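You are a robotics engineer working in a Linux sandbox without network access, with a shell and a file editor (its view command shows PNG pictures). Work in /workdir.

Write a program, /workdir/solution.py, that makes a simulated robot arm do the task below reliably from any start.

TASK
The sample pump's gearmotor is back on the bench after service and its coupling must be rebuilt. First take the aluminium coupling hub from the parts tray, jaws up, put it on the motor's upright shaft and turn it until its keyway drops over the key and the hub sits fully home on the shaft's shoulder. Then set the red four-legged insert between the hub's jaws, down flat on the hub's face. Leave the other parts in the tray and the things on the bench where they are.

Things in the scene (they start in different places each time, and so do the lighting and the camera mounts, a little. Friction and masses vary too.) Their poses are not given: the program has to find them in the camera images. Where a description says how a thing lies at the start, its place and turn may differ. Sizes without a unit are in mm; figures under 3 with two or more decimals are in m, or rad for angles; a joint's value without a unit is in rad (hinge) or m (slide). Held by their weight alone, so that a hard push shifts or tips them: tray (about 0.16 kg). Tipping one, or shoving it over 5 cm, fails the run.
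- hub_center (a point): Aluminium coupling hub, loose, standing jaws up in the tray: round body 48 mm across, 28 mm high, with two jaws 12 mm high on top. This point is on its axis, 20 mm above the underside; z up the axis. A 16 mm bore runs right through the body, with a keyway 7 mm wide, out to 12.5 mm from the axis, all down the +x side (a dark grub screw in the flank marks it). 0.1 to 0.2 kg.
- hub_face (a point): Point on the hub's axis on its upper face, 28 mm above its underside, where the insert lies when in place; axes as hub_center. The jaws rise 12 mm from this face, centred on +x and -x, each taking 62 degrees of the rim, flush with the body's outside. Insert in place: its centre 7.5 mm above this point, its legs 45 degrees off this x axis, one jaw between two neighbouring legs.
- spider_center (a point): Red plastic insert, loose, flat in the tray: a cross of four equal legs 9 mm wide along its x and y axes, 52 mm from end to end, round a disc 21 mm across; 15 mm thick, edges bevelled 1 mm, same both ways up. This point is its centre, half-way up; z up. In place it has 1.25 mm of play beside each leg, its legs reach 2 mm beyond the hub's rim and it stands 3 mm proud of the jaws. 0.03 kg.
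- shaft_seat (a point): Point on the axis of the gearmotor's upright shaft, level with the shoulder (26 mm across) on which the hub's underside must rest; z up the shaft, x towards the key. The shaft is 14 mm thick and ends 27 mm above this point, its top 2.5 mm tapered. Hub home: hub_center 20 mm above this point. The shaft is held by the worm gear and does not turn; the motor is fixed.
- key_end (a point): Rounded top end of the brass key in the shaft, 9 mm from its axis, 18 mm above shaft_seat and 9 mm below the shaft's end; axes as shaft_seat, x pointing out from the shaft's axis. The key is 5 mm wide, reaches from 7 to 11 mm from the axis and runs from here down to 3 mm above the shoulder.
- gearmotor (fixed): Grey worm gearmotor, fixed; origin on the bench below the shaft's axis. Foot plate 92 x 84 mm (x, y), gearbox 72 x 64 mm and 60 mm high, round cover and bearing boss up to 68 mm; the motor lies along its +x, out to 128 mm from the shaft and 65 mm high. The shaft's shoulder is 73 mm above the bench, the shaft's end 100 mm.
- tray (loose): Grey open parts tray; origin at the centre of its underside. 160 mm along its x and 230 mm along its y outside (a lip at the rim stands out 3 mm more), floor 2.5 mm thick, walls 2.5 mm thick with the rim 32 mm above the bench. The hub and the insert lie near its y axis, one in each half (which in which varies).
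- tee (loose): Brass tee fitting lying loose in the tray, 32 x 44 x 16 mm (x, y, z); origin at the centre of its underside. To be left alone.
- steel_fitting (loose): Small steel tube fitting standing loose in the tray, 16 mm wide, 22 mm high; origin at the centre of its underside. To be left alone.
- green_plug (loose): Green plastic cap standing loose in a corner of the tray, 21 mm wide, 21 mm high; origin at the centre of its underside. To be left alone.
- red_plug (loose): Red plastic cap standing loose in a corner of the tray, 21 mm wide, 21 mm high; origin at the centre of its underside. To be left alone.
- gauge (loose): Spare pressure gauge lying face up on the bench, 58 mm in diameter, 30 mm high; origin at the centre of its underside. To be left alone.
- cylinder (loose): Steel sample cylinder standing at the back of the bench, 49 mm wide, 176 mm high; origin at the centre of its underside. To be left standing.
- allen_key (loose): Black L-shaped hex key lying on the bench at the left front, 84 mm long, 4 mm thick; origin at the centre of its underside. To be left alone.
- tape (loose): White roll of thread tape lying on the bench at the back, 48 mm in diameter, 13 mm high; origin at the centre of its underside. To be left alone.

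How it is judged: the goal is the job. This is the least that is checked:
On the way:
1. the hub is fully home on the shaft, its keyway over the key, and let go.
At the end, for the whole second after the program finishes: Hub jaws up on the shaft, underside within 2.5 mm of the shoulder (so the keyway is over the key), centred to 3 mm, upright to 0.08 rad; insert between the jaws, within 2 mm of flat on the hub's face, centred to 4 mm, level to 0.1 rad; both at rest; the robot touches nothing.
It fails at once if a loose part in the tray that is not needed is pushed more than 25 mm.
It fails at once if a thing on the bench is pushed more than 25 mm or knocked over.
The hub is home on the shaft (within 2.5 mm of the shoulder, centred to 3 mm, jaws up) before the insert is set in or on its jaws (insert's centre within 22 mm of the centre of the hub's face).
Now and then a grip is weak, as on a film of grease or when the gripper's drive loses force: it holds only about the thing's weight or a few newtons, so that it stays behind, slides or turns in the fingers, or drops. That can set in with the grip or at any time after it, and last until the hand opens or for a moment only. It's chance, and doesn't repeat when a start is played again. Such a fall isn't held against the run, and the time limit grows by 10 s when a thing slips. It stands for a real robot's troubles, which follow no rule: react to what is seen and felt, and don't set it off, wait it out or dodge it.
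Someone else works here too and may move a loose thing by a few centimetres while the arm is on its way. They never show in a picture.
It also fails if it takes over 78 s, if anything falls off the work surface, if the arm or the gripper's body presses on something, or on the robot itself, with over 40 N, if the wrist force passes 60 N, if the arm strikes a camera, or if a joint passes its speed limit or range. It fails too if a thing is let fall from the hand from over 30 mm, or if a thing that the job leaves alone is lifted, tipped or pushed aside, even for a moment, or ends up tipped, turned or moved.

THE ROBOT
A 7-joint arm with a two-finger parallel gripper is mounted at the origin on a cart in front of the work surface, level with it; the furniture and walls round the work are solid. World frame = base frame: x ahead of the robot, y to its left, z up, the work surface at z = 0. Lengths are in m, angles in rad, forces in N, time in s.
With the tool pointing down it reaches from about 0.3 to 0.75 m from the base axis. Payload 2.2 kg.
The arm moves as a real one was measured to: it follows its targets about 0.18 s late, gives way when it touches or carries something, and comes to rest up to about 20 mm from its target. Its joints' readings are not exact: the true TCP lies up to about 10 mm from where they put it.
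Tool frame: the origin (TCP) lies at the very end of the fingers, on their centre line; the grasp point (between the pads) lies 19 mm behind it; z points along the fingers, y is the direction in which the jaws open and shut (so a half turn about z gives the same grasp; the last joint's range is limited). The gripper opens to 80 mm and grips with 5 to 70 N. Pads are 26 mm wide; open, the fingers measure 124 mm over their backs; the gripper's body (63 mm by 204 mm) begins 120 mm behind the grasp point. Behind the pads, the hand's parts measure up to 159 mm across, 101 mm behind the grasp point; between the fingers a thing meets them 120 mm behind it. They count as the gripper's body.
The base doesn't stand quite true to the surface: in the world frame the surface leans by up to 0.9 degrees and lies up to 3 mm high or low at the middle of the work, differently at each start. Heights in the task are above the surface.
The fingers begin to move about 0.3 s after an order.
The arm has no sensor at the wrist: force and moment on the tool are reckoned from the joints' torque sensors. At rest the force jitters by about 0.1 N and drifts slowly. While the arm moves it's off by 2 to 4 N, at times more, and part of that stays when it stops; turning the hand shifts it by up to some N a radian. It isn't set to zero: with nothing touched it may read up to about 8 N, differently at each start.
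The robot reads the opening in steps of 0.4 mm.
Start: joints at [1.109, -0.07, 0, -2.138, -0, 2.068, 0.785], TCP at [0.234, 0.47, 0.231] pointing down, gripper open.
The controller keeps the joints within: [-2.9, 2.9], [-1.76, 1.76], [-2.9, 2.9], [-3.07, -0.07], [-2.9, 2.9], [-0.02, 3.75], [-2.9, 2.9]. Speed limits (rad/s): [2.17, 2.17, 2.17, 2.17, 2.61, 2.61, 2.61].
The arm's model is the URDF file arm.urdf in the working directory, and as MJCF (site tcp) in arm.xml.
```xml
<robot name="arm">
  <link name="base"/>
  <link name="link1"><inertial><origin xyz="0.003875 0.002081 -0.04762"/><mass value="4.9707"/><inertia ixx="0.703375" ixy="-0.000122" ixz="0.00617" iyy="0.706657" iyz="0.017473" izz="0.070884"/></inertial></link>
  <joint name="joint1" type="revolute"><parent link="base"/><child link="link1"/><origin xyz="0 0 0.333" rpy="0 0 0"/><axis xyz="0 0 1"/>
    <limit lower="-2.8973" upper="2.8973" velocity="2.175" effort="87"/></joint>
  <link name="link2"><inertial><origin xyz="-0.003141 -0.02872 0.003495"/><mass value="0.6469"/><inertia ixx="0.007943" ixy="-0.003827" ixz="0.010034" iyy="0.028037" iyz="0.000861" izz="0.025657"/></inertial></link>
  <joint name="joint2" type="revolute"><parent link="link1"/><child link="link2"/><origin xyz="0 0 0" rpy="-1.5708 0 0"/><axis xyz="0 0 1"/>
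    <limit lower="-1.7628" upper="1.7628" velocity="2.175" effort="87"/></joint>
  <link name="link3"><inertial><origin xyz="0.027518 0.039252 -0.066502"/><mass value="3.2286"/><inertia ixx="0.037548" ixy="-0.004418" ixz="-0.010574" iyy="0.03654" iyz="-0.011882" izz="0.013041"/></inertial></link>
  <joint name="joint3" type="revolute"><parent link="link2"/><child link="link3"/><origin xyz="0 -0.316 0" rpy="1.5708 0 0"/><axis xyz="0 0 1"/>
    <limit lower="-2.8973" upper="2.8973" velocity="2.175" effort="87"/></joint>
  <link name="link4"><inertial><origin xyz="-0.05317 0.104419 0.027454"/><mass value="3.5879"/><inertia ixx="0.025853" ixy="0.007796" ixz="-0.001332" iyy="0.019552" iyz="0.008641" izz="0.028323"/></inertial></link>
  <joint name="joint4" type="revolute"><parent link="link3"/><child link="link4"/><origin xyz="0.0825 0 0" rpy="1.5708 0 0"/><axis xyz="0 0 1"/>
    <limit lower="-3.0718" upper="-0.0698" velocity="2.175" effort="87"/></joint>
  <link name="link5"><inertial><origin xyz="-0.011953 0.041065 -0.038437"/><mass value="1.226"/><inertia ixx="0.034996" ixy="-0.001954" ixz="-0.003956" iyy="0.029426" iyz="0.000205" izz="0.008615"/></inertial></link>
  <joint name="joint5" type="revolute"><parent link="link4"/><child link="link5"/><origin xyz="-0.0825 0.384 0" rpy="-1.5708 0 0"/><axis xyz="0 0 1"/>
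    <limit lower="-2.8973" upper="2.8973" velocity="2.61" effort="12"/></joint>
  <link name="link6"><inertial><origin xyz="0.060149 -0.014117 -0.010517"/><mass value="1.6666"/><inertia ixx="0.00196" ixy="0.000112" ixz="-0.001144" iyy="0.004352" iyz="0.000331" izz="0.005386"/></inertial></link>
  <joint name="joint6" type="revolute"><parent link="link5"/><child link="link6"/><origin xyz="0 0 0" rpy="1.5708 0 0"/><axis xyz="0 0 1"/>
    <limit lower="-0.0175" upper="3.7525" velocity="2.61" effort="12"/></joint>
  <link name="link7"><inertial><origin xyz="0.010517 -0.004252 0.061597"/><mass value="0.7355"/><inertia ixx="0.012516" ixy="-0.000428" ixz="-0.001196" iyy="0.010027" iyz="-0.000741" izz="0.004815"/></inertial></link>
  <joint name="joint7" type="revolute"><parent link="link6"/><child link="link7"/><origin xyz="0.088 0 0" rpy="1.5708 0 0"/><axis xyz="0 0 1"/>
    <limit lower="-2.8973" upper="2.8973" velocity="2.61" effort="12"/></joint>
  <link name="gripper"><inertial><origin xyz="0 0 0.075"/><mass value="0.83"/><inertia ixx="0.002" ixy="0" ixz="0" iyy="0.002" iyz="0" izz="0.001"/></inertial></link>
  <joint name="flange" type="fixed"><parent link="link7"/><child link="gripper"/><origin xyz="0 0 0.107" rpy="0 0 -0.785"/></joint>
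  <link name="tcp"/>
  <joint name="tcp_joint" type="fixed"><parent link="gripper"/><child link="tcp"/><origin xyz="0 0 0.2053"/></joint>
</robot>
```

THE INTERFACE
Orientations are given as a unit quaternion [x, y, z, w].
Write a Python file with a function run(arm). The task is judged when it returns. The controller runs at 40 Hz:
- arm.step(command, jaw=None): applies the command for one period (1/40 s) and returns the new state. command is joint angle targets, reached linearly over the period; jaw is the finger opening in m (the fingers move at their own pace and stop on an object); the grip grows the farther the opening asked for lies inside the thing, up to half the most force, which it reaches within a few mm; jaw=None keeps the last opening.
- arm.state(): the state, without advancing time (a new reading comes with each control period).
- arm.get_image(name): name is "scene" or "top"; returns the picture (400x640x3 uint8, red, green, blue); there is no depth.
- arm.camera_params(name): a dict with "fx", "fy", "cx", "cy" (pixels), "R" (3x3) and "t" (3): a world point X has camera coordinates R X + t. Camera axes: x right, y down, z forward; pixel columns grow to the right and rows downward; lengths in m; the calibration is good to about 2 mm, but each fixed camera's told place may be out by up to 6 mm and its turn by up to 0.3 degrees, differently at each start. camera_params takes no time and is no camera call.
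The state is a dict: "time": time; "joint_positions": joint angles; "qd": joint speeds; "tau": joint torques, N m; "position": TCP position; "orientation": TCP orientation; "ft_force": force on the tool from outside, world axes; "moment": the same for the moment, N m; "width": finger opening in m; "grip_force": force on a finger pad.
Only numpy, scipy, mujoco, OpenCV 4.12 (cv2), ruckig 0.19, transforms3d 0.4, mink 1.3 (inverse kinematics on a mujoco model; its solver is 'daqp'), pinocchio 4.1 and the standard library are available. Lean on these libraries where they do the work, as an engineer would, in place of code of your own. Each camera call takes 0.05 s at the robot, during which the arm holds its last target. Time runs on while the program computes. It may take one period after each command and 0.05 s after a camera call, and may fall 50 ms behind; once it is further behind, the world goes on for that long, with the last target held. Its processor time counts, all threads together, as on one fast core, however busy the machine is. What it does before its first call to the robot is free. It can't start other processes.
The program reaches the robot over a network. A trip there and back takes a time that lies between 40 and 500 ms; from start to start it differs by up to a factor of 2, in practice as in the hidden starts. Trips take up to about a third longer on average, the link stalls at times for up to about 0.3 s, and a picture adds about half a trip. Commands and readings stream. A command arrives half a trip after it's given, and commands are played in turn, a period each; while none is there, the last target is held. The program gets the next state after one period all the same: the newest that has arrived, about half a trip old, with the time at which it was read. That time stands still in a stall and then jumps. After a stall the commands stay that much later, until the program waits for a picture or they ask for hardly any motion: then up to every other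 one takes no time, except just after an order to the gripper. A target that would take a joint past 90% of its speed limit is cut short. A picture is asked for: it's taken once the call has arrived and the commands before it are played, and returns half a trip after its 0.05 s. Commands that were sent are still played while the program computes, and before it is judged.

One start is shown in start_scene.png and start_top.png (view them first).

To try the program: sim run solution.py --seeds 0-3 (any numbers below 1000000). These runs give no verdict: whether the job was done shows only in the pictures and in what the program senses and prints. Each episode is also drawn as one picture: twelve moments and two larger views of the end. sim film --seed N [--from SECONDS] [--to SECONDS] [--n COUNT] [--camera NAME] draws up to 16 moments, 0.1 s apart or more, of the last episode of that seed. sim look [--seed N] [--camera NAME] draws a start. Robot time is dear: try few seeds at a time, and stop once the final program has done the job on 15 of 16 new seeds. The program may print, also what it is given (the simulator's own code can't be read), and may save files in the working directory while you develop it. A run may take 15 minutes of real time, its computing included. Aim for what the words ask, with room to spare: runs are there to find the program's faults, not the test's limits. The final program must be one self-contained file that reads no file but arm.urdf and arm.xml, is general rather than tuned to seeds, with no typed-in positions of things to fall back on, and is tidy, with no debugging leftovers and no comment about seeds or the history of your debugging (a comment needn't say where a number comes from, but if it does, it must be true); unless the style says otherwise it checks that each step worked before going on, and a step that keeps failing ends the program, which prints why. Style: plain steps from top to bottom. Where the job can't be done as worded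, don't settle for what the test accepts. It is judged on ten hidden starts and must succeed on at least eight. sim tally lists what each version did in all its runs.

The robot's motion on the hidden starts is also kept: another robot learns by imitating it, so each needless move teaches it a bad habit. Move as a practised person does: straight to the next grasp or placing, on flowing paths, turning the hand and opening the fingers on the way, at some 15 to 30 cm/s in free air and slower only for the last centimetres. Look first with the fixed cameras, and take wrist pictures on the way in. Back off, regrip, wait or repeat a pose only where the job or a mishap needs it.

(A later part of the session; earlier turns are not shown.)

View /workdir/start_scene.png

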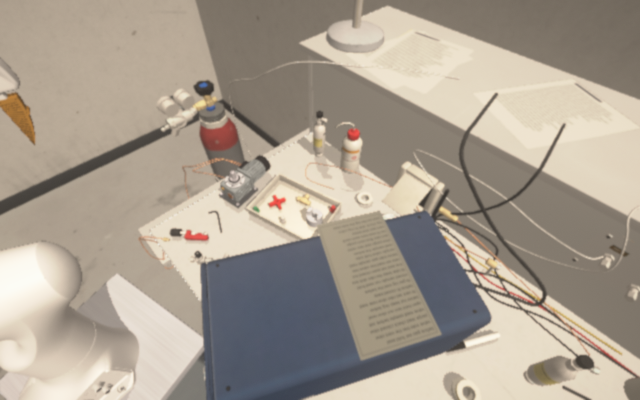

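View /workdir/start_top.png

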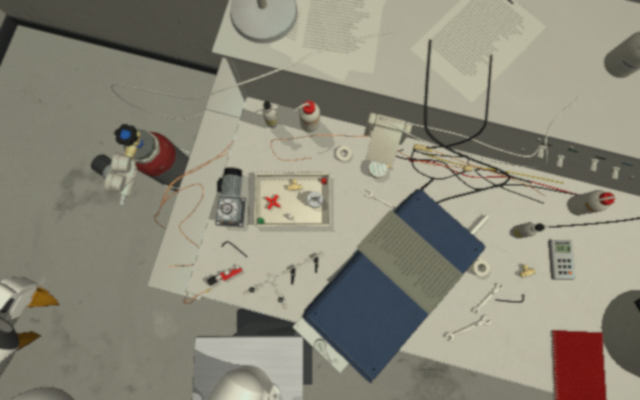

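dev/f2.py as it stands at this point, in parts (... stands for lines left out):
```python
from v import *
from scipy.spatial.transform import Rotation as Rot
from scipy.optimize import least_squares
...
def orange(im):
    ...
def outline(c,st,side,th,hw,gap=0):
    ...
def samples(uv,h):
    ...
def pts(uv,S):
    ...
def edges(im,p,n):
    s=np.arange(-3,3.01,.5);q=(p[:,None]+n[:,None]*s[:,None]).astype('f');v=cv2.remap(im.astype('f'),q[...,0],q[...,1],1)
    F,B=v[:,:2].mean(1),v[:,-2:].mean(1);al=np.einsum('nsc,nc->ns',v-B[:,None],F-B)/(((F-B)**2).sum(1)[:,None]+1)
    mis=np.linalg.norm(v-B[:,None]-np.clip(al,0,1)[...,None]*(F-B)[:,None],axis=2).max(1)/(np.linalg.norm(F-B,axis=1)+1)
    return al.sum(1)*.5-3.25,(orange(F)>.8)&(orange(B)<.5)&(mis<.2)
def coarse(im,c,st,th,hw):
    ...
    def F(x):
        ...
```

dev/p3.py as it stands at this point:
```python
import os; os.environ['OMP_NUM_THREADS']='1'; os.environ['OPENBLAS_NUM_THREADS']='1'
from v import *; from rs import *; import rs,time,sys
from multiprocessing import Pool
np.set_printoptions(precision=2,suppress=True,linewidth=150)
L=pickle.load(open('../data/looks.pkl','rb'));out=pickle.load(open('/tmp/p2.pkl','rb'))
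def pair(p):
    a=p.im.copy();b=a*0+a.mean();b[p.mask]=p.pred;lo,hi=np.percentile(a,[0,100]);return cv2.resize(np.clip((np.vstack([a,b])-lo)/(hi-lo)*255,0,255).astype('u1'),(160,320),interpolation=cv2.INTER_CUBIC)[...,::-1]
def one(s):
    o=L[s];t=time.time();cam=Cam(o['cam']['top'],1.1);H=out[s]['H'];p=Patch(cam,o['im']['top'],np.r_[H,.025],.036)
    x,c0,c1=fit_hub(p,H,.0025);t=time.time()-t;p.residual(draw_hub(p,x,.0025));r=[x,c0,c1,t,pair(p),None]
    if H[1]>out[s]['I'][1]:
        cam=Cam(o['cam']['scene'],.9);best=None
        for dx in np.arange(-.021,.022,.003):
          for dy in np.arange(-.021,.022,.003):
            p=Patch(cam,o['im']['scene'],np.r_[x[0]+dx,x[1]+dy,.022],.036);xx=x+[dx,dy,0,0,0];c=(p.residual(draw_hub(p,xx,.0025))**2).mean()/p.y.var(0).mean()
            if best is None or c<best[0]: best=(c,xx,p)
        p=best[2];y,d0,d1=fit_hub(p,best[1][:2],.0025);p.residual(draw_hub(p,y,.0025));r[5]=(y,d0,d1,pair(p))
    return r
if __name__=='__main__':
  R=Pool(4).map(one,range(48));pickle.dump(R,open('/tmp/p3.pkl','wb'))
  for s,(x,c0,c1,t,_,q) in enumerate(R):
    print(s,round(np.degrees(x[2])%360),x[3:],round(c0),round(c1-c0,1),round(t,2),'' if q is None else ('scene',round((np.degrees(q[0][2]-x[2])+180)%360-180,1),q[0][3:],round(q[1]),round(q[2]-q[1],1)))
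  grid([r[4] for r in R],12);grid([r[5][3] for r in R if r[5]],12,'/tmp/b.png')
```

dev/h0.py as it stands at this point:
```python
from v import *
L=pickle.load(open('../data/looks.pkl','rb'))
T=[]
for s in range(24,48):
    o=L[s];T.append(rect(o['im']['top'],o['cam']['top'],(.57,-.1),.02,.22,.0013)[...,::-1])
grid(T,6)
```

```bash
cd /workdir; cat > solution.py <<'E'
"""Rebuild the sample pump's coupling: the hub on to the keyed shaft, then the insert between its jaws.

The parts are measured by drawing their shapes and matching the drawings to the pictures. The orange
fingers, seen by both cameras just before each grasp and placing, tie the cameras to the arm's own
readings. The last millimetres are done by touch. Poses are in m and rad, drawn shapes in mm.
"""
from collections import deque, namedtuple

import cv2
import mujoco
import numpy as np
import ruckig
from scipy.spatial.transform import Rotation

cv2.setNumThreads(1)
UP = np.array([0., 0., 1.])

# Heights above the bench
TRAY_FLOOR, TRAY_RIM, SEAL, SHOULDER, SHAFT_END = .0025, .032, .068, .073, .100
HUB_FACE, JAW_TOP = .028, .040  # above the hub's underside

# width: across the gripped faces; tips: how far above the part's underside the fingers end
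Part = namedtuple('Part', 'name width height tips weight')
HUB = Part('hub', .048, .040, .012, 1.5)
INSERT = Part('insert', .052, .015, .0045, .3)


class Failed(Exception):
    """A step that cannot be completed."""


def wrap(angle, period=2 * np.pi):
    return (angle + period / 2) % period - period / 2


def turn(yaw):
    c, s = np.cos(yaw), np.sin(yaw)
    return np.array([[c, -s, 0], [s, c, 0], [0, 0, 1]])


def arc(radius, start=0, stop=360, n=24, closed=False):
    t = np.radians(np.linspace(start, stop, n, endpoint=closed))
    return radius * np.c_[np.cos(t), np.sin(t)]


def at(xy, z):
    """Points xy lifted to height z."""
    xy = np.asarray(xy, float)
    return np.concatenate([xy, np.full(xy.shape[:-1] + (1,), z)], -1)


# ---------------------------------------------------------------------------------------- the arm

DT = 1 / 40
MODEL = mujoco.MjModel.from_xml_path('arm.xml')
DATA = mujoco.MjData(MODEL)
FLANGE = MODEL.body('gripper').id

# The arm's response, fitted to logged motion: springs and dampers in the joints and at the flange,
# dry friction, a steady torque error, a sag in N and a delay in periods.
JOINT_SPRING, JOINT_DAMPER = np.diag([40., 30, 50, 25, 35, 25, 10]), np.diag([4., 6, 5, 5, 3, 2, 1])
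FLANGE_SPRING, FLANGE_DAMPER = np.diag([400.] * 3 + [15.] * 3), np.diag([37.] * 3 + [2.] * 3)
FRICTION = np.array([.78, 1.09, .56, 1., .68, .56, .51])
TORQUE_ERROR = np.array([-.38, 0, 0, 0, 0, -.22, 0])
SAG, DELAY = 3., 7
WRIST_LIMIT = 2.75


def kinematics(q):
    """The TCP's place and turn, and Jacobians at the TCP and at the flange."""
    DATA.qpos[:] = q
    mujoco.mj_forward(MODEL, DATA)
    tcp, flange = np.zeros((6, 7)), np.zeros((6, 7))
    mujoco.mj_jacSite(MODEL, DATA, tcp[:3], tcp[3:], 0)
    mujoco.mj_jacBody(MODEL, DATA, flange[:3], flange[3:], FLANGE)
    return DATA.site_xpos[0].copy(), DATA.site_xmat[0].reshape(3, 3).copy(), tcp, flange


def joint_step(jacobian, twist, third=0.):
    """The joint motion for a small motion of the TCP and of the (redundant) third joint."""
    return np.linalg.solve(np.vstack([jacobian, np.eye(7)[2]]), np.r_[twist, third])


def hand_axes(yaw, lean=0.):
    """The hand pointing down, turned by yaw, its wrist leaning to the left by lean."""
    return Rotation.from_rotvec([-lean, 0, 0]).as_matrix() @ turn(yaw) @ np.diag([1, -1, -1])


def yaw_range(place):
    """The turns of the upright hand that the last joint allows at a place."""
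    middle = np.pi / 4 + np.arctan2(place[1], place[0])
    return middle - WRIST_LIMIT, middle + WRIST_LIMIT


def leg(change, speed, spin):
    """How far along a straight leg of a move the hand is after each period, from 0 to 1."""
    length, angle = np.linalg.norm(change[:3]) + 1e-4, np.hypot(change[3], 3 * change[4]) + 1e-3
    plan, trajectory = ruckig.InputParameter(1), ruckig.Trajectory(1)
    plan.current_position, plan.target_position = [0.], [1.]
    plan.max_velocity = [min(speed / length, spin / angle)]
    plan.max_acceleration = [min(.7 / length, 5 / angle)]
    plan.max_jerk = [min(3.5 / length, 25 / angle)]
    ruckig.Ruckig(1).calculate(plan, trajectory)
    times = np.arange(DT, trajectory.duration + DT, DT)
    return np.array([trajectory.at_time(min(t, trajectory.duration))[0][0] for t in times])


class Hand:
    """Makes the soft, sticky arm follow poses (x, y, z, yaw, lean)."""

    def __init__(self, arm):
        self.arm, self.state = arm, arm.state()
        axes = self.axes
        self.pose = np.r_[self.place, np.arctan2(axes[1, 0], axes[0, 0]), 0.]
        self.past = deque([self.state['joint_positions']] * 10, 10)
        self.speed, self.trim, self.friction = np.zeros((3, 7))
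        self.jaw, self.load = .08, 0.

    @property
    def place(self):
        return np.array(self.state['position'])

    @property
    def axes(self):
        return Rotation.from_quat(self.state['orientation']).as_matrix()

    @property
    def yaw(self):
        axes = self.axes
        return self.pose[3] + wrap(np.arctan2(axes[1, 0], axes[0, 0]) - self.pose[3])

    def joints_for(self, pose):
        q, axes = self.past[-1].copy(), hand_axes(*pose[3:])
        for _ in range(10):
            place, now, jacobian, _ = kinematics(q)
            miss = np.r_[pose[:3] - place, Rotation.from_matrix(axes @ now.T).as_rotvec()]
            q += joint_step(jacobian, miss, -q[2])
            if abs(miss).max() < 1e-3:
                break
        return q

    def step(self, pose, correct='all'):
        """One period. correct names the errors to be fought: 'all', 'level' (not height) or 'none'."""
        self.pose = np.array(pose, float)
        q = self.joints_for(self.pose)
        speed = (q - self.past[-1]) / DT
        self.past.append(q)
        _, _, tcp, flange = kinematics(q)
        spring = JOINT_SPRING + flange.T @ FLANGE_SPRING @ flange
        damper = JOINT_DAMPER + flange.T @ FLANGE_DAMPER @ flange
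        inertia = np.zeros(7)
        mujoco.mj_mulM(MODEL, DATA, inertia, np.clip((speed - self.speed) / DT, -6, 6))
        self.speed = speed

        # Being a little early or late along the path is the network's doing, not an error.
        error = self.past[-DELAY] - self.state['joint_positions']
        along = (self.past[1 - DELAY] - self.past[-1 - DELAY]) / (2 * DT)
        error -= along * np.clip(along @ spring @ error / (along @ spring @ along + 1e-9), -DT, DT)
        if correct == 'level':
            error -= joint_step(tcp, np.r_[UP, 0, 0, 0]) * (tcp[2] @ error)
        pace = np.linalg.norm(tcp[:3] @ (q - self.past[0])) / (9 * DT)
        error = np.clip(error, -.03, .03) / (1 + (pace / .15) ** 2) * (correct != 'none')

        self.trim = np.clip(self.trim + 2 * DT * spring @ error, -3 * FRICTION, 3 * FRICTION)
        self.friction += .6 * (FRICTION * np.tanh(speed / .006 + error / .0015) - self.friction)
        torque = (damper @ speed + inertia + self.friction + self.trim + TORQUE_ERROR
                  + (SAG + self.load) * flange[2] + .7 * spring @ error)
        self.state = self.arm.step(q + np.linalg.solve(spring, torque), self.jaw)

    def relax(self):
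        """Take the place where the hand is as the place where it should be."""
        self.pose = np.r_[self.place, self.yaw, self.pose[4]]
        self.past.extend([self.joints_for(self.pose)] * self.past.maxlen)
        self.speed = np.zeros(7)

    def path(self, *legs, spin=1.9):
        """Poses along legs (pose, speed, overlap); a leg starts overlap seconds before the last one ends."""
        start, end, spans = self.pose, 0, []
        for pose, speed, overlap in legs:
            change = np.asarray(pose, float) - start
            share = leg(change, speed, spin)
            first = max(end - min(round(overlap / DT), len(share)), 0)
            spans.append((first, share, change))
            start, end = start + change, first + len(share)
        return self.pose + sum(np.outer(np.r_[np.zeros(first), share, np.ones(end - first - len(share))], change)
                               for first, share, change in spans)

    def move(self, *legs):
        for pose in self.path(*legs):
            self.step(pose)

    def settle(self):
        """Wait until the arm has played the commands on their way and stands still."""
        for n in range(40):
            self.step(self.pose)
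            if n >= 3 and abs(self.state['qd']).max() < .02 and np.linalg.norm(self.place - self.pose[:3]) < .003:
                break

    def press(self, pose, depth, lowest, correct):
        """One period of going down at pose, leaning on whatever is met with the spring stretched by depth."""
        z = max(self.pose[2] - .045 * DT, self.place[2] - depth, lowest - depth)
        self.step(np.r_[pose[:2], min(z, self.pose[2] + .03 * DT), pose[3:]], correct)

    def sink(self, depth, lowest):
        """Go down, giving way sideways, until the hand stops or has passed the height lowest."""
        heights = deque(maxlen=9)
        for _ in range(160):
            time = self.state['time']
            self.press(self.pose, depth, lowest, 'none')
            if self.state['time'] > time and self.place[2] - self.pose[2] > .9 * depth:
                heights.append(self.place[2])
            if self.place[2] < lowest or (len(heights) == 9 and np.ptp(heights) < .0002):
                break

    def feel(self, poses, depth):
        """Slide along poses, pressing down; stop and return True as soon as the part drops."""
        top, trim = self.place[2], self.trim
        dropped = False
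        for pose in [*poses, *[poses[-1]] * DELAY]:
            self.press(pose, depth, top - .01, 'level')
            dropped = self.place[2] < top - .002
            if dropped:
                self.relax()
                break
        self.trim = trim
        return dropped

    def holds(self, part):
        return abs(self.state['width'] - (part.width - .002)) < .005

    def let_go(self, opening):
        """Take the weight off what is under the part and open the fingers."""
        self.relax()
        self.jaw, self.load = opening, 0.
        for _ in range(60):
            self.step(self.pose, 'none')
            if self.state['width'] > opening - .006:
                break
        self.relax()


# ------------------------------------------------------------------------------------ the cameras

GRID = .002  # of the plan views
REACH = np.stack(np.meshgrid(np.arange(.30, .80, GRID), np.arange(-.45, .35, GRID), indexing='ij'), -1)

# A finger in mm, measured from pictures: its thickness at distances from its tip, and half its width
FINGER_BACK, FINGER_THICK, FINGER_HALF = [0, 15, 30, 45, 60, 75], [4, 12.4, 19.4, 25.9, 31, 35.7], 12


def finger(side, width):
    """The corners of one finger in the tool frame, in mm; the last four are at its root."""
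    return np.array([[x, side * (500 * width + y), -back] for back, thick in zip(FINGER_BACK, FINGER_THICK)
                     for x in (-FINGER_HALF, FINGER_HALF) for y in (0, thick)])


def sample(image, uv):
    uv = uv.astype(np.float32)
    return cv2.remap(image, uv[..., 0], uv[..., 1], cv2.INTER_LINEAR, borderMode=cv2.BORDER_REPLICATE)


def linear(colours):
    """Picture values made roughly proportional to light."""
    return colours ** 2 / 255


def orangeness(colours):
    r, g, b = np.moveaxis(colours / (colours.sum(-1, keepdims=True) + 10), -1, 0)
    return np.clip((r - b - .12) / .1, 0, 1) * np.clip((g - b - .03) / .05, 0, 1)


class Camera:
    def __init__(self, arm, name, blur):
        told = arm.camera_params(name)
        self.arm, self.name, self.blur = arm, name, blur
        self.R, self.t = np.array(told['R']), np.array(told['t'])
        self.focal, self.centre = np.array([told['fx'], told['fy']]), np.array([told['cx'], told['cy']])
        self.origin = -self.R.T @ self.t
        self.doubt = 4.  # pixels by which the hand may be seen away from where the arm puts it
        self.image = None

    def snap(self):
        self.image = self.arm.get_image(self.name).astype(np.float32)

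    def project(self, points):
        local = points @ self.R.T + self.t
        return local[..., :2] / local[..., 2:] * self.focal + self.centre

    def ray(self, uv):
        direction = self.R.T @ np.r_[(uv - self.centre) / self.focal, 1]
        return direction / np.linalg.norm(direction)

    def point(self, uv, z):
        """The point at height z that is seen at uv."""
        ray = self.ray(uv)
        return self.origin + ray * (z - self.origin[2]) / ray[2]

    def plan(self, xy, z):
        """The picture laid out on the grid xy at height z."""
        return sample(self.image, self.project(at(xy, z)))

    def finger_outline(self, hand):
        """Points a pixel apart round the two fingers' joint outline, and the outward normals there."""
        shapes = [self.project(hand.place + finger(side, hand.state['width']) @ hand.axes.T / 1000).astype(np.float32)
                  for side in (-1, 1)]
        points, normals = [], []
        for uv, other in zip(shapes, shapes[::-1]):
            hull, other = cv2.convexHull(uv, returnPoints=False)[:, 0], cv2.convexHull(other)
            for i, j in zip(hull, np.roll(hull, -1)):
                if min(i, j) < len(uv) - 4:
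                    side = uv[j] - uv[i]
                    n = max(int(np.hypot(*side)), 1)
                    for p in uv[i] + np.outer((np.arange(n) + .5) / n, side):
                        if cv2.pointPolygonTest(other, p.tolist(), True) < -2:
                            points.append(p)
                            normals.append(np.array([side[1], -side[0]]) / np.hypot(*side))
        return np.array(points), np.array(normals)

    def align(self, hand):
        """Shift the camera's model so that it puts the fingers where the picture shows them."""
        points, normals = self.finger_outline(hand)
        span = np.arange(-2.5 * self.doubt, 2.5 * self.doubt + .1, .25 * self.doubt)
        shifts = np.stack(np.meshgrid(span, span), -1).reshape(-1, 1, 2)
        inside, outside = (orangeness(sample(self.image, points + shifts + d * normals)) for d in (-1.5, 1.5))
        shift = shifts[(inside * (1 - outside)).sum(1).argmax(), 0]

        across, light = np.arange(-2.5, 2.6, .5), linear(self.image)
        for _ in range(4):
            uv = (points + shift)[:, None] + normals[:, None] * across[:, None]
            ends, profile = orangeness(sample(self.image, uv[:, [0, -1]])), sample(light, uv)
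            step = profile[:, 0] - profile[:, -1]
            profile = profile - profile[:, -1:]
            share = np.einsum('nsc,nc->ns', profile, step) / ((step ** 2).sum(1, keepdims=True) + 1)
            mixed = np.linalg.norm(profile - np.clip(share, 0, 1)[..., None] * step[:, None], axis=2).max(1)
            clean = (ends[:, 0] > .8) & (ends[:, 1] < .5) & (mixed < .2 * np.linalg.norm(step, axis=1))
            miss = share.sum(1) / 2 - 2.75
            weight = clean / (.4 ** 2 + miss ** 2)
            known = (normals.T * weight) @ normals + np.eye(2) / self.doubt ** 2
            shift = shift + np.linalg.solve(known, normals.T @ (weight * miss) - shift / self.doubt ** 2)
        if clean.sum() >= 10:
            self.centre, self.doubt = self.centre + shift, 1.5
        return clean.sum() >= 10


def triangulate(cameras, pixels):
    across = [np.eye(3) - np.outer(ray, ray) for ray in (c.ray(uv) for c, uv in zip(cameras, pixels))]
    return np.linalg.solve(sum(across), sum(a @ c.origin for a, c in zip(across, cameras)))


# ------------------------------------------------------------------- matching drawings to pictures

FINE = 5  # drawn points per pixel


class Patch:
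    """The pixels of a picture that show the convex hull of some points."""

    def __init__(self, camera, points, channels=np.eye(3)):
        uv = camera.project(points)
        self.camera, self.corner = camera, np.floor(uv.min(0)) - 3
        self.size = tuple((np.ceil(uv.max(0)) + 4 - self.corner).astype(int))
        mask = np.zeros(self.size[::-1], np.uint8)
        cv2.fillConvexPoly(mask, cv2.convexHull(np.rint(16 * (uv - self.corner)).astype(np.int32)), 1, shift=4)
        self.mask = mask > 0
        pixels = np.argwhere(self.mask)[:, ::-1] + self.corner
        self.colours = linear(sample(camera.image, pixels[None])[0]) @ channels
        self.colours -= self.colours.mean(0)
        self.slopes = (pixels - pixels.mean(0)) / pixels.std(0)
        self.weight = np.ones((len(pixels), 1))

    def misfit(self, sketch):
        """What is left of the pixels when each of the sketch's paints is given its best colour."""
        paints = ['ground', *sorted({paint for face in sketch.faces for paint in face} - {'ground'})]
        table = np.array([[face.get(paint, 0) for paint in paints] for face in sketch.faces], np.float32)
        cover = cv2.resize(table[sketch.canvas], self.size, interpolation=cv2.INTER_AREA)
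        cover = cv2.GaussianBlur(cover, (0, 0), self.camera.blur)[self.mask]
        cover = np.c_[cover, self.slopes * cover[:, :1]]
        weighted = cover * self.weight
        colours = np.linalg.solve(weighted.T @ weighted + .01 * np.eye(cover.shape[1]),
                                  weighted.T @ (self.colours * self.weight))
        self.paints = dict(zip(paints, colours))
        return self.colours - cover @ colours

    def cost(self, sketch):
        return np.log1p((self.misfit(sketch) ** 2).mean(1) / 36).sum()


class Sketch:
    """A drawing, made from back to front, of a thing whose frame is at place with the given axes."""

    def __init__(self, patch, place, axes):
        self.patch, self.place, self.axes = patch, place, axes
        self.eye = axes.T @ (patch.camera.origin - place)
        self.canvas = np.zeros((patch.size[1] * FINE, patch.size[0] * FINE), np.uint8)
        self.faces = [{'ground': 1}]

    def dots(self, points):
        uv = self.patch.camera.project(self.place + points @ self.axes.T / 1000)
        return np.rint(16 * ((uv - self.patch.corner + .5) * FINE - .5)).astype(np.int32)

    def fill(self, *outlines, **paints):
        cv2.fillPoly(self.canvas, [self.dots(o) for o in outlines], len(self.faces), shift=4)
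        self.faces.append(paints)

    def solid(self, *points, **paints):
        cv2.fillConvexPoly(self.canvas, cv2.convexHull(self.dots(np.vstack(points))), len(self.faces), shift=4)
        self.faces.append(paints)

    def walls(self, outline, low, high, sun=None):
        """The upright faces to the right of an outline, shaded by a light leaning towards sun if one is given."""
        ahead = np.roll(outline, -1, 0)
        normals = (ahead - outline) @ [[0, -1], [1, 0]]
        normals /= np.linalg.norm(normals, axis=1, keepdims=True)
        facing = normals @ self.eye[:2] / np.linalg.norm(self.eye)
        quads = self.dots(np.stack([at(outline, low), at(ahead, low), at(ahead, high), at(outline, high)], 1))
        lit = None if sun is None else np.maximum(normals @ sun, 0) / (np.hypot(*sun) + .1)
        for i in np.argsort((outline + ahead) @ self.eye[:2]):
            if facing[i] > 0:
                cv2.fillConvexPoly(self.canvas, quads[i], len(self.faces), shift=4)
                self.faces.append({'wall': 1} if sun is None else {'side': 1, 'lit': lit[i], 'facing': facing[i]})


def best_of(patch, draw, guesses):
    return np.array(min(guesses, key=lambda x: patch.cost(draw(patch, x))), float)


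def refine(patches, draw, x, steps, rounds):
    """Robust Gauss-Newton on the entries of x whose step is not zero; returns x and its cost."""
    nudges = np.diag(steps)[np.nonzero(steps)]

    def misfit(y):
        return np.concatenate([(p.misfit(draw(p, y)) * p.weight).ravel() for p in patches])

    for _ in range(rounds):
        for p in patches:
            p.weight = (1 + (p.misfit(draw(p, x)) ** 2).mean(1, keepdims=True) / 36) ** -.5
        slopes = np.stack([misfit(x + nudge) - misfit(x - nudge) for nudge in nudges], 1) / 2
        change = np.linalg.solve(slopes.T @ slopes + 20 * np.eye(len(nudges)), slopes.T @ misfit(x))
        x = x - np.clip(change, -3, 3) @ nudges
    return x, sum(p.cost(draw(p, x)) for p in patches)


# Shapes as they match the pictures best: drawing fattens a face a little, and edges are chamfered.
RIM = arc(23.6, n=32)
BORE = np.r_[arc(8, 334, 26, 13, True), [[12.5, 3.5], [12.5, -3.5]]]
JAW = np.r_[arc(23.6, -29.7, 29.7, 6, True), arc(13.2, 16.4, -16.4, 3, True)]
LEG = np.array([[9.3, -4.2], [25.7, -4.2], [25.7, 4.2], [9.3, 4.2]])
CROSS = np.vstack([LEG @ turn(k * np.pi / 2)[:2, :2].T for k in range(4)])
SUNS = np.r_[[[0, 0]], arc(.15, n=6), arc(.4, n=8), arc(.8, n=10), arc(1.3, n=12)]


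def draw_hub(patch, x):
    """x: place of the underside's centre, yaw, lean of the light."""
    sketch = Sketch(patch, x[:3], turn(x[3]))
    sun = x[4:] @ sketch.axes[:2, :2]
    jaws = sorted([JAW, -JAW], key=lambda jaw: jaw[0] @ sketch.eye[:2])
    sketch.solid(at(RIM, 0), at(RIM - 28 * sun, 0), shadow=1)
    for jaw in jaws:
        sketch.solid(at(jaw - 28 * sun, 0), at(jaw - 40 * sun, 0), shadow=1)
    area, spot = cv2.intersectConvexConvex(np.float32(arc(8)), np.float32(arc(8) - 28 * sun))
    if area > 0:
        sketch.fill(at(spot[:, 0], 0), ground=1)
    sketch.walls(BORE, 0, 28)
    sketch.walls(RIM, 1, 28, sun)
    if sketch.eye[0] > .02:
        sketch.fill(np.c_[np.full(8, 24), arc(3.7, n=8) + [0, 12]], side=1, screw=1)
    sketch.fill(at(RIM, 28), at(BORE, 28), face=1)
    face, unshaded = sketch.canvas == len(sketch.faces) - 1, sketch.canvas.copy()
    for jaw in jaws:
        sketch.solid(at(jaw, 28), at(jaw - 12 * sun, 28), shade=1)
    sketch.canvas = np.where(face, sketch.canvas, unshaded)
    for jaw in jaws:
        sketch.walls(jaw, 28, 39.3, sun)
        sketch.fill(at(jaw, 39.3), face=1)
    return sketch


def draw_shaft(patch, x):
    """x: place of the seal's centre, the motor's yaw, lean of the light."""
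    sketch = Sketch(patch, x[:3], np.eye(3))
    sun = x[4:]
    for radius, low, high in (30, -8, -4), (19.5, -4, 0):
        sketch.solid(at(arc(radius), low), at(arc(radius), high), edge=1)
        sketch.fill(at(arc(radius), high), cover=1)
    sketch.fill(*[at(arc(2.2, n=6) + bolt, -3) @ turn(x[3]).T for bolt in arc(25, 30, 390, 6)], bolt=1)
    sketch.solid(at(arc(7), -3), at(arc(7) - 34 * sun, -3), shade=1)
    sketch.fill(at(arc(17), .5), seal=1)
    sketch.walls(arc(12.6), .5, 5, sun)
    sketch.fill(at(arc(12.6), 5), steel=1)
    sketch.solid(at(arc(6.5), 5), at(arc(6.5) - sun * min(27, 7 / (np.hypot(*sun) + 1e-6)), 5), side=1)
    sketch.walls(arc(7, n=16), 5, 30.5, sun)
    sketch.fill(at(arc(5), 31.5), steel=1)
    return sketch


def draw_key(patch, x):
    """x: place of the seal's centre, the key's yaw."""
    sketch = Sketch(patch, x[:3], turn(x[3]))
    key = np.array([[7, -2.5], [11, -2.5], [11, 2.5], [7, 2.5]])
    shapes = [(key, 8, 22.5, 'key'), (arc(6.7, n=16), 5, 30.5, 'ground')]
    for outline, low, high, paint in shapes[::-1 if sketch.eye[0] > 0 else 1]:
        sketch.solid(at(outline, low), at(outline, high), **{paint: 1})
    return sketch


def draw_insert(patch, x, axes=np.eye(3), hand=None):
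    """x: place of the underside's centre, and yaw about the given axes' z; held by hand if one is given."""
    sketch = Sketch(patch, x[:3], axes @ turn(x[3]))
    fingers = [] if hand is None else [
        (1000 * (hand.place - x[:3]) + finger(side, hand.state['width']) @ hand.axes.T) @ sketch.axes for side in (-1, 1)]
    in_front = [shape[0, 1] * sketch.eye[1] > 0 for shape in fingers]
    for shape, front in zip(fingers, in_front):
        if not front:
            sketch.solid(shape, finger=1)
    sketch.walls(CROSS, .5, 14.5)
    sketch.fill(at(CROSS, 14.5), face=1)
    sketch.fill(at(arc(3.5, n=8), 14.5), hole=1)
    for shape, front in zip(fingers, in_front):
        if front:
            sketch.solid(shape, finger=1)
    return sketch


def around(place, radius, low, high):
    return place + np.r_[at(arc(radius), low), at(arc(radius), high)]


RED = np.array([[1.], [-.5], [-.5]])
YELLOW = np.array([[.5], [.5], [-1.]])


# ----------------------------------------------------------------------------------- finding things

def kernel(radius):
    """The x and y, in mm, of the cells of a square filter."""
    span = 1000 * GRID * np.arange(-round(radius / 1000 / GRID), round(radius / 1000 / GRID) + 1)
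    return np.meshgrid(span, span, indexing='ij')


def correlate(plan, weights):
    return cv2.filter2D(np.float32(plan), -1, np.float32(weights), borderType=cv2.BORDER_REPLICATE)


def peak(score, xy):
    i = np.unravel_index(score.argmax(), score.shape)
    return xy[i], score[i]


def distance(xy, place):
    return np.linalg.norm(xy - place[:2], axis=-1)


def window(place, radius):
    """A square of the plan grid round a place."""
    return place[:2] + np.stack(kernel(1000 * radius), -1) / 1000


def tint(plan, channel, full):
    """How purely each cell has the channel's colour, from 0 to 1."""
    excess = plan[..., channel] - np.delete(plan, channel, -1).max(-1)
    return np.clip(excess / (plan.sum(-1) + 10) / full, 0, 1)


def roundness(plan, radii):
    """How well edges of any colour and strength run round each cell at the radii (mm), up to 1."""
    log = np.log(plan + 15)
    log = cv2.GaussianBlur(np.float32(log @ np.c_[np.ones(3) / 3, [3, 0, -3], [-1.5, 3, -1.5]]), (0, 0), .8)
    edges = (cv2.Sobel(log, -1, 0, 1) + 1j * cv2.Sobel(log, -1, 1, 0)) ** 2 / 64
    edges = edges.sum(-1) / (abs(edges).sum(-1) + 1e-4)
    x, y = kernel(max(radii) + 6)
    ring = sum(np.exp(-((np.hypot(x, y) - radius) / 3) ** 2) for radius in radii)
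    ring = ring / ring.sum() * np.exp(2j * np.arctan2(y, x))
    return correlate(edges.real, ring.real) + correlate(edges.imag, ring.imag)


def find_shaft(top, scene):
    """The pixels at which the two cameras see the centre of the shaft's seal, and the key's yaw."""
    coarse = REACH[::2, ::2]
    grey = np.log(top.plan(coarse, .06).mean(-1) + 15)
    cells = np.stack(kernel(140), -1)[::2, ::2]
    found = []
    for yaw in np.radians(np.arange(0, 360, 10)):
        x, y = np.moveaxis(cells @ turn(yaw)[:2, :2], -1, 0)
        r, body = np.hypot(x, y), ((abs(x) < 42) & (abs(y) < 38)) | ((x > 0) & (x < 128) & (abs(y) < 27))
        shape = body * np.select([r < 18, r < 30, x > 106], [.4, -.3, 2.5], 1)
        near = (x > -60) & (abs(y) < 55)
        found.append((*peak(correlate(grey, (shape[near].mean() - shape) * near), coarse), yaw))
    rough, _, yaw = max(found, key=lambda f: f[1])

    profile = np.interp(np.hypot(*kernel(34)), [12, 13, 17, 18, 28, 30, 33, 34], [0, -.8, -.8, .6, .6, -.5, -.5, 0])
    profile -= profile.sum() / abs(profile).sum() * abs(profile)
    pixels, keys, brass = [], np.radians(np.arange(0, 360, 5)), 0
    sun = None
    for camera, reach in (top, .016), (scene, .03):
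        xy = window(rough, reach + .036)
        rough, _ = peak(correlate(np.log(camera.plan(xy, SEAL).mean(-1) + 15), profile) * (distance(xy, rough) < reach), xy)
        x = np.r_[rough, SEAL, yaw, 0, 0]
        for rounds in 2, 3:
            patch = Patch(camera, around(x[:3], .032, -.006, -.004))
            if sun is None:
                sun = best_of(patch, draw_shaft, [np.r_[x[:4], s] for s in SUNS])[4:]
            x, _ = refine([patch], draw_shaft, np.r_[x[:4], sun], [.0007, .0007, 0, .05, .05, .05], rounds)
            sun = x[4:]
        if patch.paints['seal'].mean() > patch.paints['cover'].mean():
            raise Failed(f'the gearmotor is not to be seen in the {camera.name} picture')
        pixels.append(camera.project(x[:3]))

        patch = Patch(camera, around(x[:3], .014, .008, .022), YELLOW)
        for_key = []
        for key in keys:
            left = (patch.misfit(draw_key(patch, np.r_[x[:3], key])) ** 2).sum()
            for_key.append(np.log(left) if patch.paints['key'] > patch.paints['ground'] else np.nan)
        brass = brass + np.nan_to_num(np.nanmax(for_key) - np.array(for_key))
    return pixels, keys[brass.argmax()]


def find_insert(top, xy, floor):
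    """Place and yaw of the insert lying at height floor somewhere on the grid xy, or None."""
    red = tint(top.plan(xy, floor + .012), 0, .25)
    cells, found = np.stack(kernel(32), -1), []
    for yaw in np.radians(np.arange(0, 90, 10)):
        x, y = abs(np.moveaxis(cells @ turn(yaw)[:2, :2], -1, 0))
        shape = cv2.GaussianBlur(np.float32((np.minimum(x, y) < 4.5) & (np.maximum(x, y) < 26)), (0, 0), 1.2)
        shape -= shape.mean()
        found.append((*peak(correlate(red, shape / (shape ** 2).sum()), xy), yaw))
    rough, score, yaw = max(found, key=lambda f: f[1])
    if score < .62:
        return None
    x = np.r_[rough, floor, yaw]
    return refine([Patch(top, around(x[:3], .033, 0, .015), RED)], draw_insert, x, [.0007, .0007, 0, .04], 4)[0]


def measure_hub(top, rough, floor):
    """Place and yaw of the hub that stands near rough at height floor."""
    def patch_at(x):
        return Patch(top, around(x[:3], .031, .012, .03))

    x = np.r_[rough[:2], floor, 0, 0, 0]
    patch = patch_at(x)
    x = best_of(patch, draw_hub, [x + np.r_[d, 0, 0, 0, 0] for d in np.r_[[[0, 0]], arc(.004, n=6), arc(.008, n=12)]])
    patch = patch_at(x)
    x = best_of(patch, draw_hub, [np.r_[x[:4], sun] for sun in SUNS])
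    x, _ = refine([patch], draw_hub, x, [.0007, .0007, 0, 0, .05, .05], 3)
    patch = patch_at(x)
    x = best_of(patch, draw_hub, [np.r_[x[:3], yaw, x[4:]] for yaw in np.radians(np.arange(0, 360, 20))])
    x = best_of(patch, draw_hub, [x, *(np.r_[x[:4], sun] for sun in SUNS)])
    steps = [.0007, .0007, 0, .06, .05, .05]
    x, _ = refine([patch], draw_hub, x, steps, 2)
    both = [refine([patch], draw_hub, x + [0, 0, 0, half, 0, 0], steps, 2) for half in (0, np.pi)]
    return min(both, key=lambda fit: fit[1])[0]


def hub_scores(top, xy, floor):
    return roundness(top.plan(xy, floor + HUB_FACE), (8, 24.5))


def find_tray(top, near, bench):
    """The tray's centre and axes, from the caps in two opposite corners, and the places of the caps."""
    xy = window(near, .22)
    plan = top.plan(xy, bench + .018)
    r = np.hypot(*kernel(22))
    spot = (r < 10.5) / (r < 10.5).sum() - 3 * (abs(r - 18) < 4) / (abs(r - 18) < 4).sum()
    green, green_score = peak(correlate(tint(plan, 1, .15), spot) * (distance(xy, near) < .2), xy)
    red, red_score = peak(correlate(tint(plan, 0, .25), spot) * (abs(distance(xy, green) - .23) < .04)
                          * (distance(xy, near) < .2), xy)
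    if min(green_score, red_score) < .2:
        return None
    centre, diagonal = (green + red) / 2, np.arctan2(*(red - green)[::-1])
    grey = np.log(top.plan(xy, bench + TRAY_RIM).mean(-1) + 15)
    lines = cv2.dilate(np.minimum(abs(cv2.Laplacian(cv2.GaussianBlur(grey, (0, 0), 1), -1)), .01), np.ones((3, 3)))
    options = [turn(diagonal + sign * np.radians(57))[:2, :2] for sign in (1, -1)]
    axes = max(options, key=lambda a: sample(lines, ((centre + TRAY_WALL @ a.T - xy[0, 0]) / GRID)[None, :, ::-1]).sum())
    return centre, axes, (green, red)


TRAY_HALF = np.array([.0775, .1125])  # inside
TRAY_WALL = np.clip(arc(.2, n=360), -TRAY_HALF, TRAY_HALF)


def tray_obstacles(top, tray, bench, parts):
    """Points (x, y, height) on the tray's walls and on the things in it that are to be left alone."""
    centre, axes, caps = tray
    xy = window(centre, .14)
    plan = top.plan(xy, bench + .016)
    free = (abs((xy - centre) @ axes) < TRAY_HALF - .008).all(-1)
    for place, radius in [(cap, .02) for cap in caps] + [(part, .03) for part in parts]:
        free &= distance(xy, place) > radius
    yellow = (plan[..., :2].min(-1) - plan[..., 2]) / (plan.sum(-1) + 10)
    yellow = np.where(free, yellow - np.median(yellow[free]), 0)
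    tee, _ = peak(cv2.GaussianBlur(yellow, (0, 0), 3), xy)
    brass = (yellow > .4 * yellow[distance(xy, tee) < .01].max()) & (distance(xy, tee) < .035)
    fitting, _ = peak(roundness(plan, (7.5,)) * free * (distance(xy, tee) > .035), xy)
    return np.vstack([at(centre + TRAY_WALL @ axes.T, TRAY_RIM), at(xy[brass], .019), at(fitting + arc(.009), .025),
                      *(at(cap + arc(.011), .024) for cap in caps)])


def seal_shows(scene, seal):
    """Whether the dark seal under the shoulder is in view; a hub that is home hides it."""
    towards = np.degrees(np.arctan2(*(scene.origin - seal)[1::-1]))
    dark, light = (scene.plan(seal[:2] + arc(radius, towards - 45, towards + 45, 9, True)[None], seal[2] + dz).mean(-1)
                   for radius, dz in ((.0155, 0), (.024, -.004)))
    return np.median(dark / light)


# ---------------------------------------------------------------------------------------- the job

def clearance(obstacles, place, yaw, part, floor):
    """The room behind the fingers when their pads touch a part at place."""
    x, y = abs((obstacles[:, :2] - place[:2]) @ turn(yaw)[:2, :2]).T
    thick = np.interp(1000 * (obstacles[:, 2] - floor - part.tips), FINGER_BACK, FINGER_THICK) / 1000
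    beside, behind = x - .013, y - part.width / 2 - thick
    return np.maximum(2 * beside, behind).min()


def viewing_yaw(yaw):
    """The yaw nearest the given one at which both cameras see between the fingers."""
    off = wrap(yaw - np.radians(75), np.pi)
    return yaw - off + np.clip(off, -.45, .45)


def within(yaw, limits):
    return limits[0] <= yaw <= limits[1]


class Job:
    def __init__(self, arm):
        self.hand = Hand(arm)
        self.top, self.scene = self.cameras = Camera(arm, 'top', 1.), Camera(arm, 'scene', .8)
        self.bench = 0.  # its height at the tray, as the arm reads it

    def survey(self):
        """Find everything while the arm is out of the way."""
        top = self.top
        for camera in self.cameras:
            camera.snap()
        top.align(self.hand)
        top.doubt = 3.
        self.seal_pixels, self.key = find_shaft(*self.cameras)
        self.seal = top.point(self.seal_pixels[0], SEAL)
        insert = find_insert(top, REACH, TRAY_FLOOR)
        tray = None if insert is None else find_tray(top, insert, 0.)
        if tray is None:
            raise Failed('the tray with the insert is not to be seen')
        xy = window(tray[0], .15)
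        inside = (abs((xy - tray[0]) @ tray[1]) < TRAY_HALF - .018).all(-1) & (distance(xy, insert) > .04)
        rough, score = peak(hub_scores(top, xy, TRAY_FLOOR) * inside, xy)
        if score < .3:
            raise Failed('the hub is not to be seen in the tray')
        hub = measure_hub(top, rough, TRAY_FLOOR)
        self.parts = {HUB: hub[:4], INSERT: insert}
        self.obstacles = tray_obstacles(top, tray, 0., [hub, insert])
        print('survey', self.seal, np.degrees(self.key), hub, insert)

    def look(self):
        """Take both pictures with the hand at rest, and bring what is known into line with its readings."""
        hand, top = self.hand, self.top
        hand.settle()
        before = top.centre
        for camera in self.cameras:
            camera.snap()
            hand.state = hand.arm.state()
            ok = camera.align(hand)
            print('align', camera.name, ok, camera.centre)
        middle = self.obstacles.mean(0)
        shift = top.point(top.project(middle) + before - top.centre, middle[2]) - middle
        self.obstacles += shift
        for part in self.parts.values():
            part[:3] += shift
        self.seal = triangulate(self.cameras, self.seal_pixels)
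        print('seal', self.seal, 'shift', shift)

    def viewpoint(self, place, yaw):
        """The pose at place that leans the wrist out of the top camera's line of sight."""
        sight = place - self.top.origin
        return np.r_[place, viewing_yaw(yaw), np.clip(.36 + sight[1] / sight[2], 0, .3)]

    def hub_grasp(self):
        """The hand's yaw for taking the hub, and for putting its keyway over the key."""
        hub = self.parts[HUB]
        insert = at(self.parts[INSERT][:2] + arc(.026), .018)
        obstacles, options = np.vstack([self.obstacles, insert]), []
        for yaw in np.arange(*yaw_range(hub), .05):
            room = clearance(obstacles, hub, yaw, HUB, TRAY_FLOOR)
            for placed in yaw + wrap(self.key - hub[3]) + np.array([-2, 0, 2]) * np.pi:
                low, high = yaw_range(self.seal)
                if within(placed, (low + .4, high - .4)):
                    cost = (300 * max(.016 - room, 0) + .3 * abs(yaw - self.hand.pose[3]) + .3 * abs(placed - yaw)
                            + abs(viewing_yaw(yaw) - yaw) + .7 * abs(viewing_yaw(placed) - placed)
                            + max(.7 - abs(placed - (low + high) / 2), 0))
                    options.append((cost, yaw, room, placed))
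        return min(options)[1:]

    def insert_grasp(self):
        """The hand's yaw for taking the insert by the ends of two legs."""
        insert, options = self.parts[INSERT], []
        for yaw in insert[3] + np.arange(-4, 5) * np.pi / 2:
            if within(yaw, yaw_range(insert)):
                room = clearance(self.obstacles, insert, yaw, INSERT, TRAY_FLOOR)
                cost = 300 * max(.016 - room, 0) + .3 * abs(yaw - self.hand.pose[3]) + abs(viewing_yaw(yaw) - yaw)
                options.append((cost, yaw, room))
        return min(options)[1:]

    def travel(self, goal, rise=0.):
        """Go to a pose in one flowing move, first rising by rise and keeping above the motor."""
        hand = self.hand
        safe = self.seal[2] - SEAL + SHAFT_END + .045
        start = hand.pose + [0, 0, rise, 0, 0]
        over = np.r_[goal[:2], max(goal[2], safe), goal[3:]]
        legs = [(start, .22, 0)] if rise else []
        hand.move(*legs, (over, .28, .4), (goal, .15, .75))

    def grasp(self, part, yaw, room, lift_yaw=None):
        """From the viewpoint go down round the part and close; returns where it is in the tool frame, or None."""
        hand, place = self.hand, np.r_[self.parts[part][:2], self.bench + TRAY_FLOOR]
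        goal = np.r_[place + part.tips * UP, yaw, 0]
        above = np.r_[goal[:2], hand.pose[2], yaw, 0]
        poses = hand.path((above, .2, 0), (goal, .11, .42))
        force = hand.state['ft_force'][2]
        for n, pose in enumerate(poses):
            if n == len(poses) - 6:
                hand.jaw = part.width - .012
            hand.step(pose)
            if hand.state['ft_force'][2] - force > 8 and hand.place[2] > goal[2] + .006:
                hand.relax()
                return None
        for _ in range(40):
            hand.step(goal)
            if hand.state['grip_force'] > 20:
                break
        offset = hand.axes.T @ (place - hand.place)
        print('grasp', part.name, offset, hand.state['width'], hand.state['grip_force'], room)
        hand.load = part.weight
        return offset * [1, 0, 1] if hand.holds(part) else None

    def fetch(self, part, choose, rise):
        hand = self.hand
        yaw, room = choose()[:2]
        hand.jaw = part.width + 2 * np.clip(room / 2, .004, .009)
        place = np.r_[self.parts[part][:2], self.bench] + [0, .025, .075]
        self.travel(self.viewpoint(place, yaw), rise)
        self.look()
        if part is HUB:
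            self.bench = self.seal[2] - SEAL
            xy = window(self.parts[HUB], .09)
            score = hub_scores(self.top, xy, self.bench + TRAY_FLOOR)
            print('hub now', peak(score, xy), score[45, 45], self.parts[HUB])
        else:
            print('insert now', find_insert(self.top, window(self.parts[INSERT], .09), self.bench + TRAY_FLOOR), self.parts[INSERT])
        return self.grasp(part, yaw, room)

    def pose_for(self, place, yaw, offset):
        return np.r_[place - hand_axes(yaw) @ offset, yaw, 0]

    def seat_hub(self):
        hand = self.hand
        _, _, placed = self.hub_grasp()
        offset = self.fetch(HUB, self.hub_grasp, 0)
        if offset is None:
            raise Failed('no hub')
        grasp_yaw, grasp_z = hand.yaw, hand.place[2]
        end = self.seal + (SHAFT_END - SEAL) * UP
        self.travel(self.viewpoint(end + [0, -.01, HUB.tips + .028], placed), .1)
        self.look()
        end = self.seal + (SHAFT_END - SEAL) * UP
        goal = self.pose_for(end + .005 * UP, placed, offset)
        home = goal[2] - .005 - (SHAFT_END - SHOULDER)
        hand.move((np.r_[goal[:2], hand.pose[2], goal[3:]], .15, 0), (goal, .08, .45))
        hand.sink(.015, home - .008)
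        print('sunk', hand.place[2] - home, hand.place - goal[:3])
        low, high = yaw_range(end)
        far = placed + np.pi * np.sign((low + high) / 2 - placed)
        side = np.sign(far - placed)
        for yaw, spin in (placed - .4 * side, .5), (placed + .4 * side, .5), (far - .4 * side, 1.4), (far + .4 * side, .5):
            if hand.place[2] - home < .009:
                break
            if hand.feel(hand.path((np.r_[hand.pose[:3], np.clip(yaw, low, high), 0], .05, 0), spin=spin), .015):
                hand.sink(.015, home - .008)
            print('swept', hand.place[2] - home, np.degrees(hand.yaw - placed))
        if hand.place[2] - home > .009:
            raise Failed('hub not home')
        self.jaws = self.parts[HUB][3] + hand.yaw - grasp_yaw
        self.bench += hand.place[2] - home
        self.bench -= 2 * (hand.place[2] - home)
        hand.let_go(.07)
        hand.move((self.viewpoint(hand.pose[:3] + .06 * UP, hand.pose[3]) * [1, 1, 1, 0, 0] + [0, 0, 0, hand.pose[3], 0], .2, 0))
        self.scene.snap()
        print('seal shows', seal_shows(self.scene, self.seal), np.degrees(wrap(self.jaws - self.key)))

    def set_insert(self):
        hand = self.hand
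        offset = self.fetch(INSERT, self.insert_grasp, 0)
        if offset is None:
            raise Failed('no insert')
        options = [y for y in self.jaws + np.pi / 4 + np.arange(-8, 9) * np.pi / 2 if within(y, np.add(yaw_range(self.seal), [.5, -.5]))]
        placed = min(options, key=lambda y: .3 * abs(y - hand.yaw) + abs(viewing_yaw(y) - y))
        face = self.seal + (SHOULDER - SEAL + HUB_FACE) * UP
        self.travel(self.viewpoint(face + [0, -.01, .045], placed), .1)
        self.look()
        face = self.seal + (SHOULDER - SEAL + HUB_FACE) * UP
        x = np.r_[hand.place + hand.axes @ offset, 0]
        axes = hand.axes @ np.diag([1, -1, -1])
        patches = [Patch(c, x[:3] + around(np.zeros(3), .031, 0, .015) @ axes.T, RED) for c in self.cameras]
        x, _ = refine(patches, lambda p, y: draw_insert(p, y, axes, hand), x, [.0007, .0007, .0007, .04], 4)
        seen = hand.axes.T @ (x[:3] - hand.place)
        print('held', offset, seen, np.degrees(x[3]))
        offset = seen
        goal = self.pose_for(face + (JAW_TOP - HUB_FACE + .004) * UP, placed, offset)
        home = goal[2] - (JAW_TOP - HUB_FACE + .004)
        hand.move((np.r_[goal[:2], hand.pose[2], goal[3:]], .15, 0), (goal, .06, .45))
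        hand.sink(.012, home - .006)
        print('sunk', hand.place[2] - home, hand.place - goal[:3])
        if hand.place[2] - home > .006:
            t = np.arange(0, 8, DT)
            r = np.minimum(.001 * t, .004)
            poses = goal + np.c_[r * np.cos(4 * t), r * np.sin(4 * t), 0 * t, np.minimum(.08 + .05 * t, .3) * np.sin(2.5 * t), 0 * t]
            if hand.feel(poses, .01):
                hand.sink(.012, home - .006)
            print('felt', hand.place[2] - home, hand.place - goal[:3], np.degrees(hand.yaw - placed))
        hand.let_go(.07)
        hand.move((hand.pose + [0, 0, .06, 0, 0], .2, 0))
        self.look()


def run(arm):
    job = Job(arm)
    try:
        job.survey()
        job.seat_hub()
        job.set_insert()
    except Failed as reason:
        print(f'Stopped: {reason}.')
E
cat > dev/p6.py <<'E'
import os,sys; os.environ['OPENBLAS_NUM_THREADS']='1'; os.chdir('/workdir'); sys.path[:0]=['/workdir','/workdir/dev']
import solution as S, pickle, time, numpy as np, cv2, v
from multiprocessing import Pool
np.set_printoptions(precision=3,suppress=True,linewidth=170)
L=pickle.load(open('data/looks.pkl','rb'));R3=pickle.load(open('/tmp/p3.pkl','rb'))
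class A:
    def __init__(s,o): s.o=o
    def camera_params(s,n): return s.o['cam'][n]
    def get_image(s,n): return s.o['im'][n]
    def state(s): return dict(position=np.array([0.23361751,0.46943126,0.22841634]),orientation=np.array([0.85016743,0.52650611,-0.00219337,0.00136047]),joint_positions=np.array([1.109,-.0654,0,-2.138,0,2.068,.785]),width=.0806)
def one(s):
    S.print=lambda *a:0
    j=S.Job(A(L[s]));j.top.align=lambda h:0;t=time.process_time()
    try: j.survey()
    except S.Failed as e: return str(e),None
    t=time.process_time()-t;h=j.parts[S.HUB];i=j.parts[S.INSERT];g=j.hub_grasp();gi=j.insert_grasp()
    c=(h[:2]+i[:2])/2+[0,.04];im=v.rect(L[s]['im']['top'],L[s]['cam']['top'],c,.02,.2,.0012)[...,::-1].copy();f=lambda p:tuple((166.5-(p[1::-1]-c[::-1])/.0012).astype(int).tolist())
    for p in j.obstacles: cv2.circle(im,f(p),0,(255,0,0))
    for p,yaw,w in((h,g[0],.024),(i,gi[0],.026)):
        for sg in(1,-1): cv2.polylines(im,[np.array([f(p[:3]+S.turn(yaw)@[a,sg*b,0]) for a,b in[(-.012,w),(.012,w),(.012,w+.022),(-.012,w+.022)]])],1,(0,0,0))
    cv2.line(im,f(h),f(h[:3]+S.turn(h[3])@[.03,0,0]),(0,0,255));sp=j.top.point(j.seal_pixels[0],.02);cv2.line(im,f(sp),f(sp+S.turn(j.key)@[.04,0,0]),(0,255,255));cv2.putText(im,str(s),(5,15),0,.5,(0,0,0))
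    q=R3[s][5];D=lambda a:round(np.degrees(a))
    return f'{t:.2f} key {D(S.wrap(j.key))} hub {D(h[3])%360} vs scene {q and D(S.wrap(h[3]-q[0][2]))} dpos {1e3*(h[:2]-R3[s][0][:2])} grasp {D(g[0])} {g[1]*1e3:.0f} placed {D(g[2])} ins {D(gi[0])} {gi[1]*1e3:.0f} scene-top {1e3*(j.scene.point(j.seal_pixels[1],S.SEAL)-j.seal)[:2]}',im
if __name__=='__main__':
    R=Pool(4).map(one,range(len(L)))
    for s,r in enumerate(R): print(s,r[0])
    T=[r[1] for r in R if r[1] is not None];v.grid(T[:24],6);v.grid(T[24:48],6,'/tmp/b.png')
E
python dev/p6.py
```

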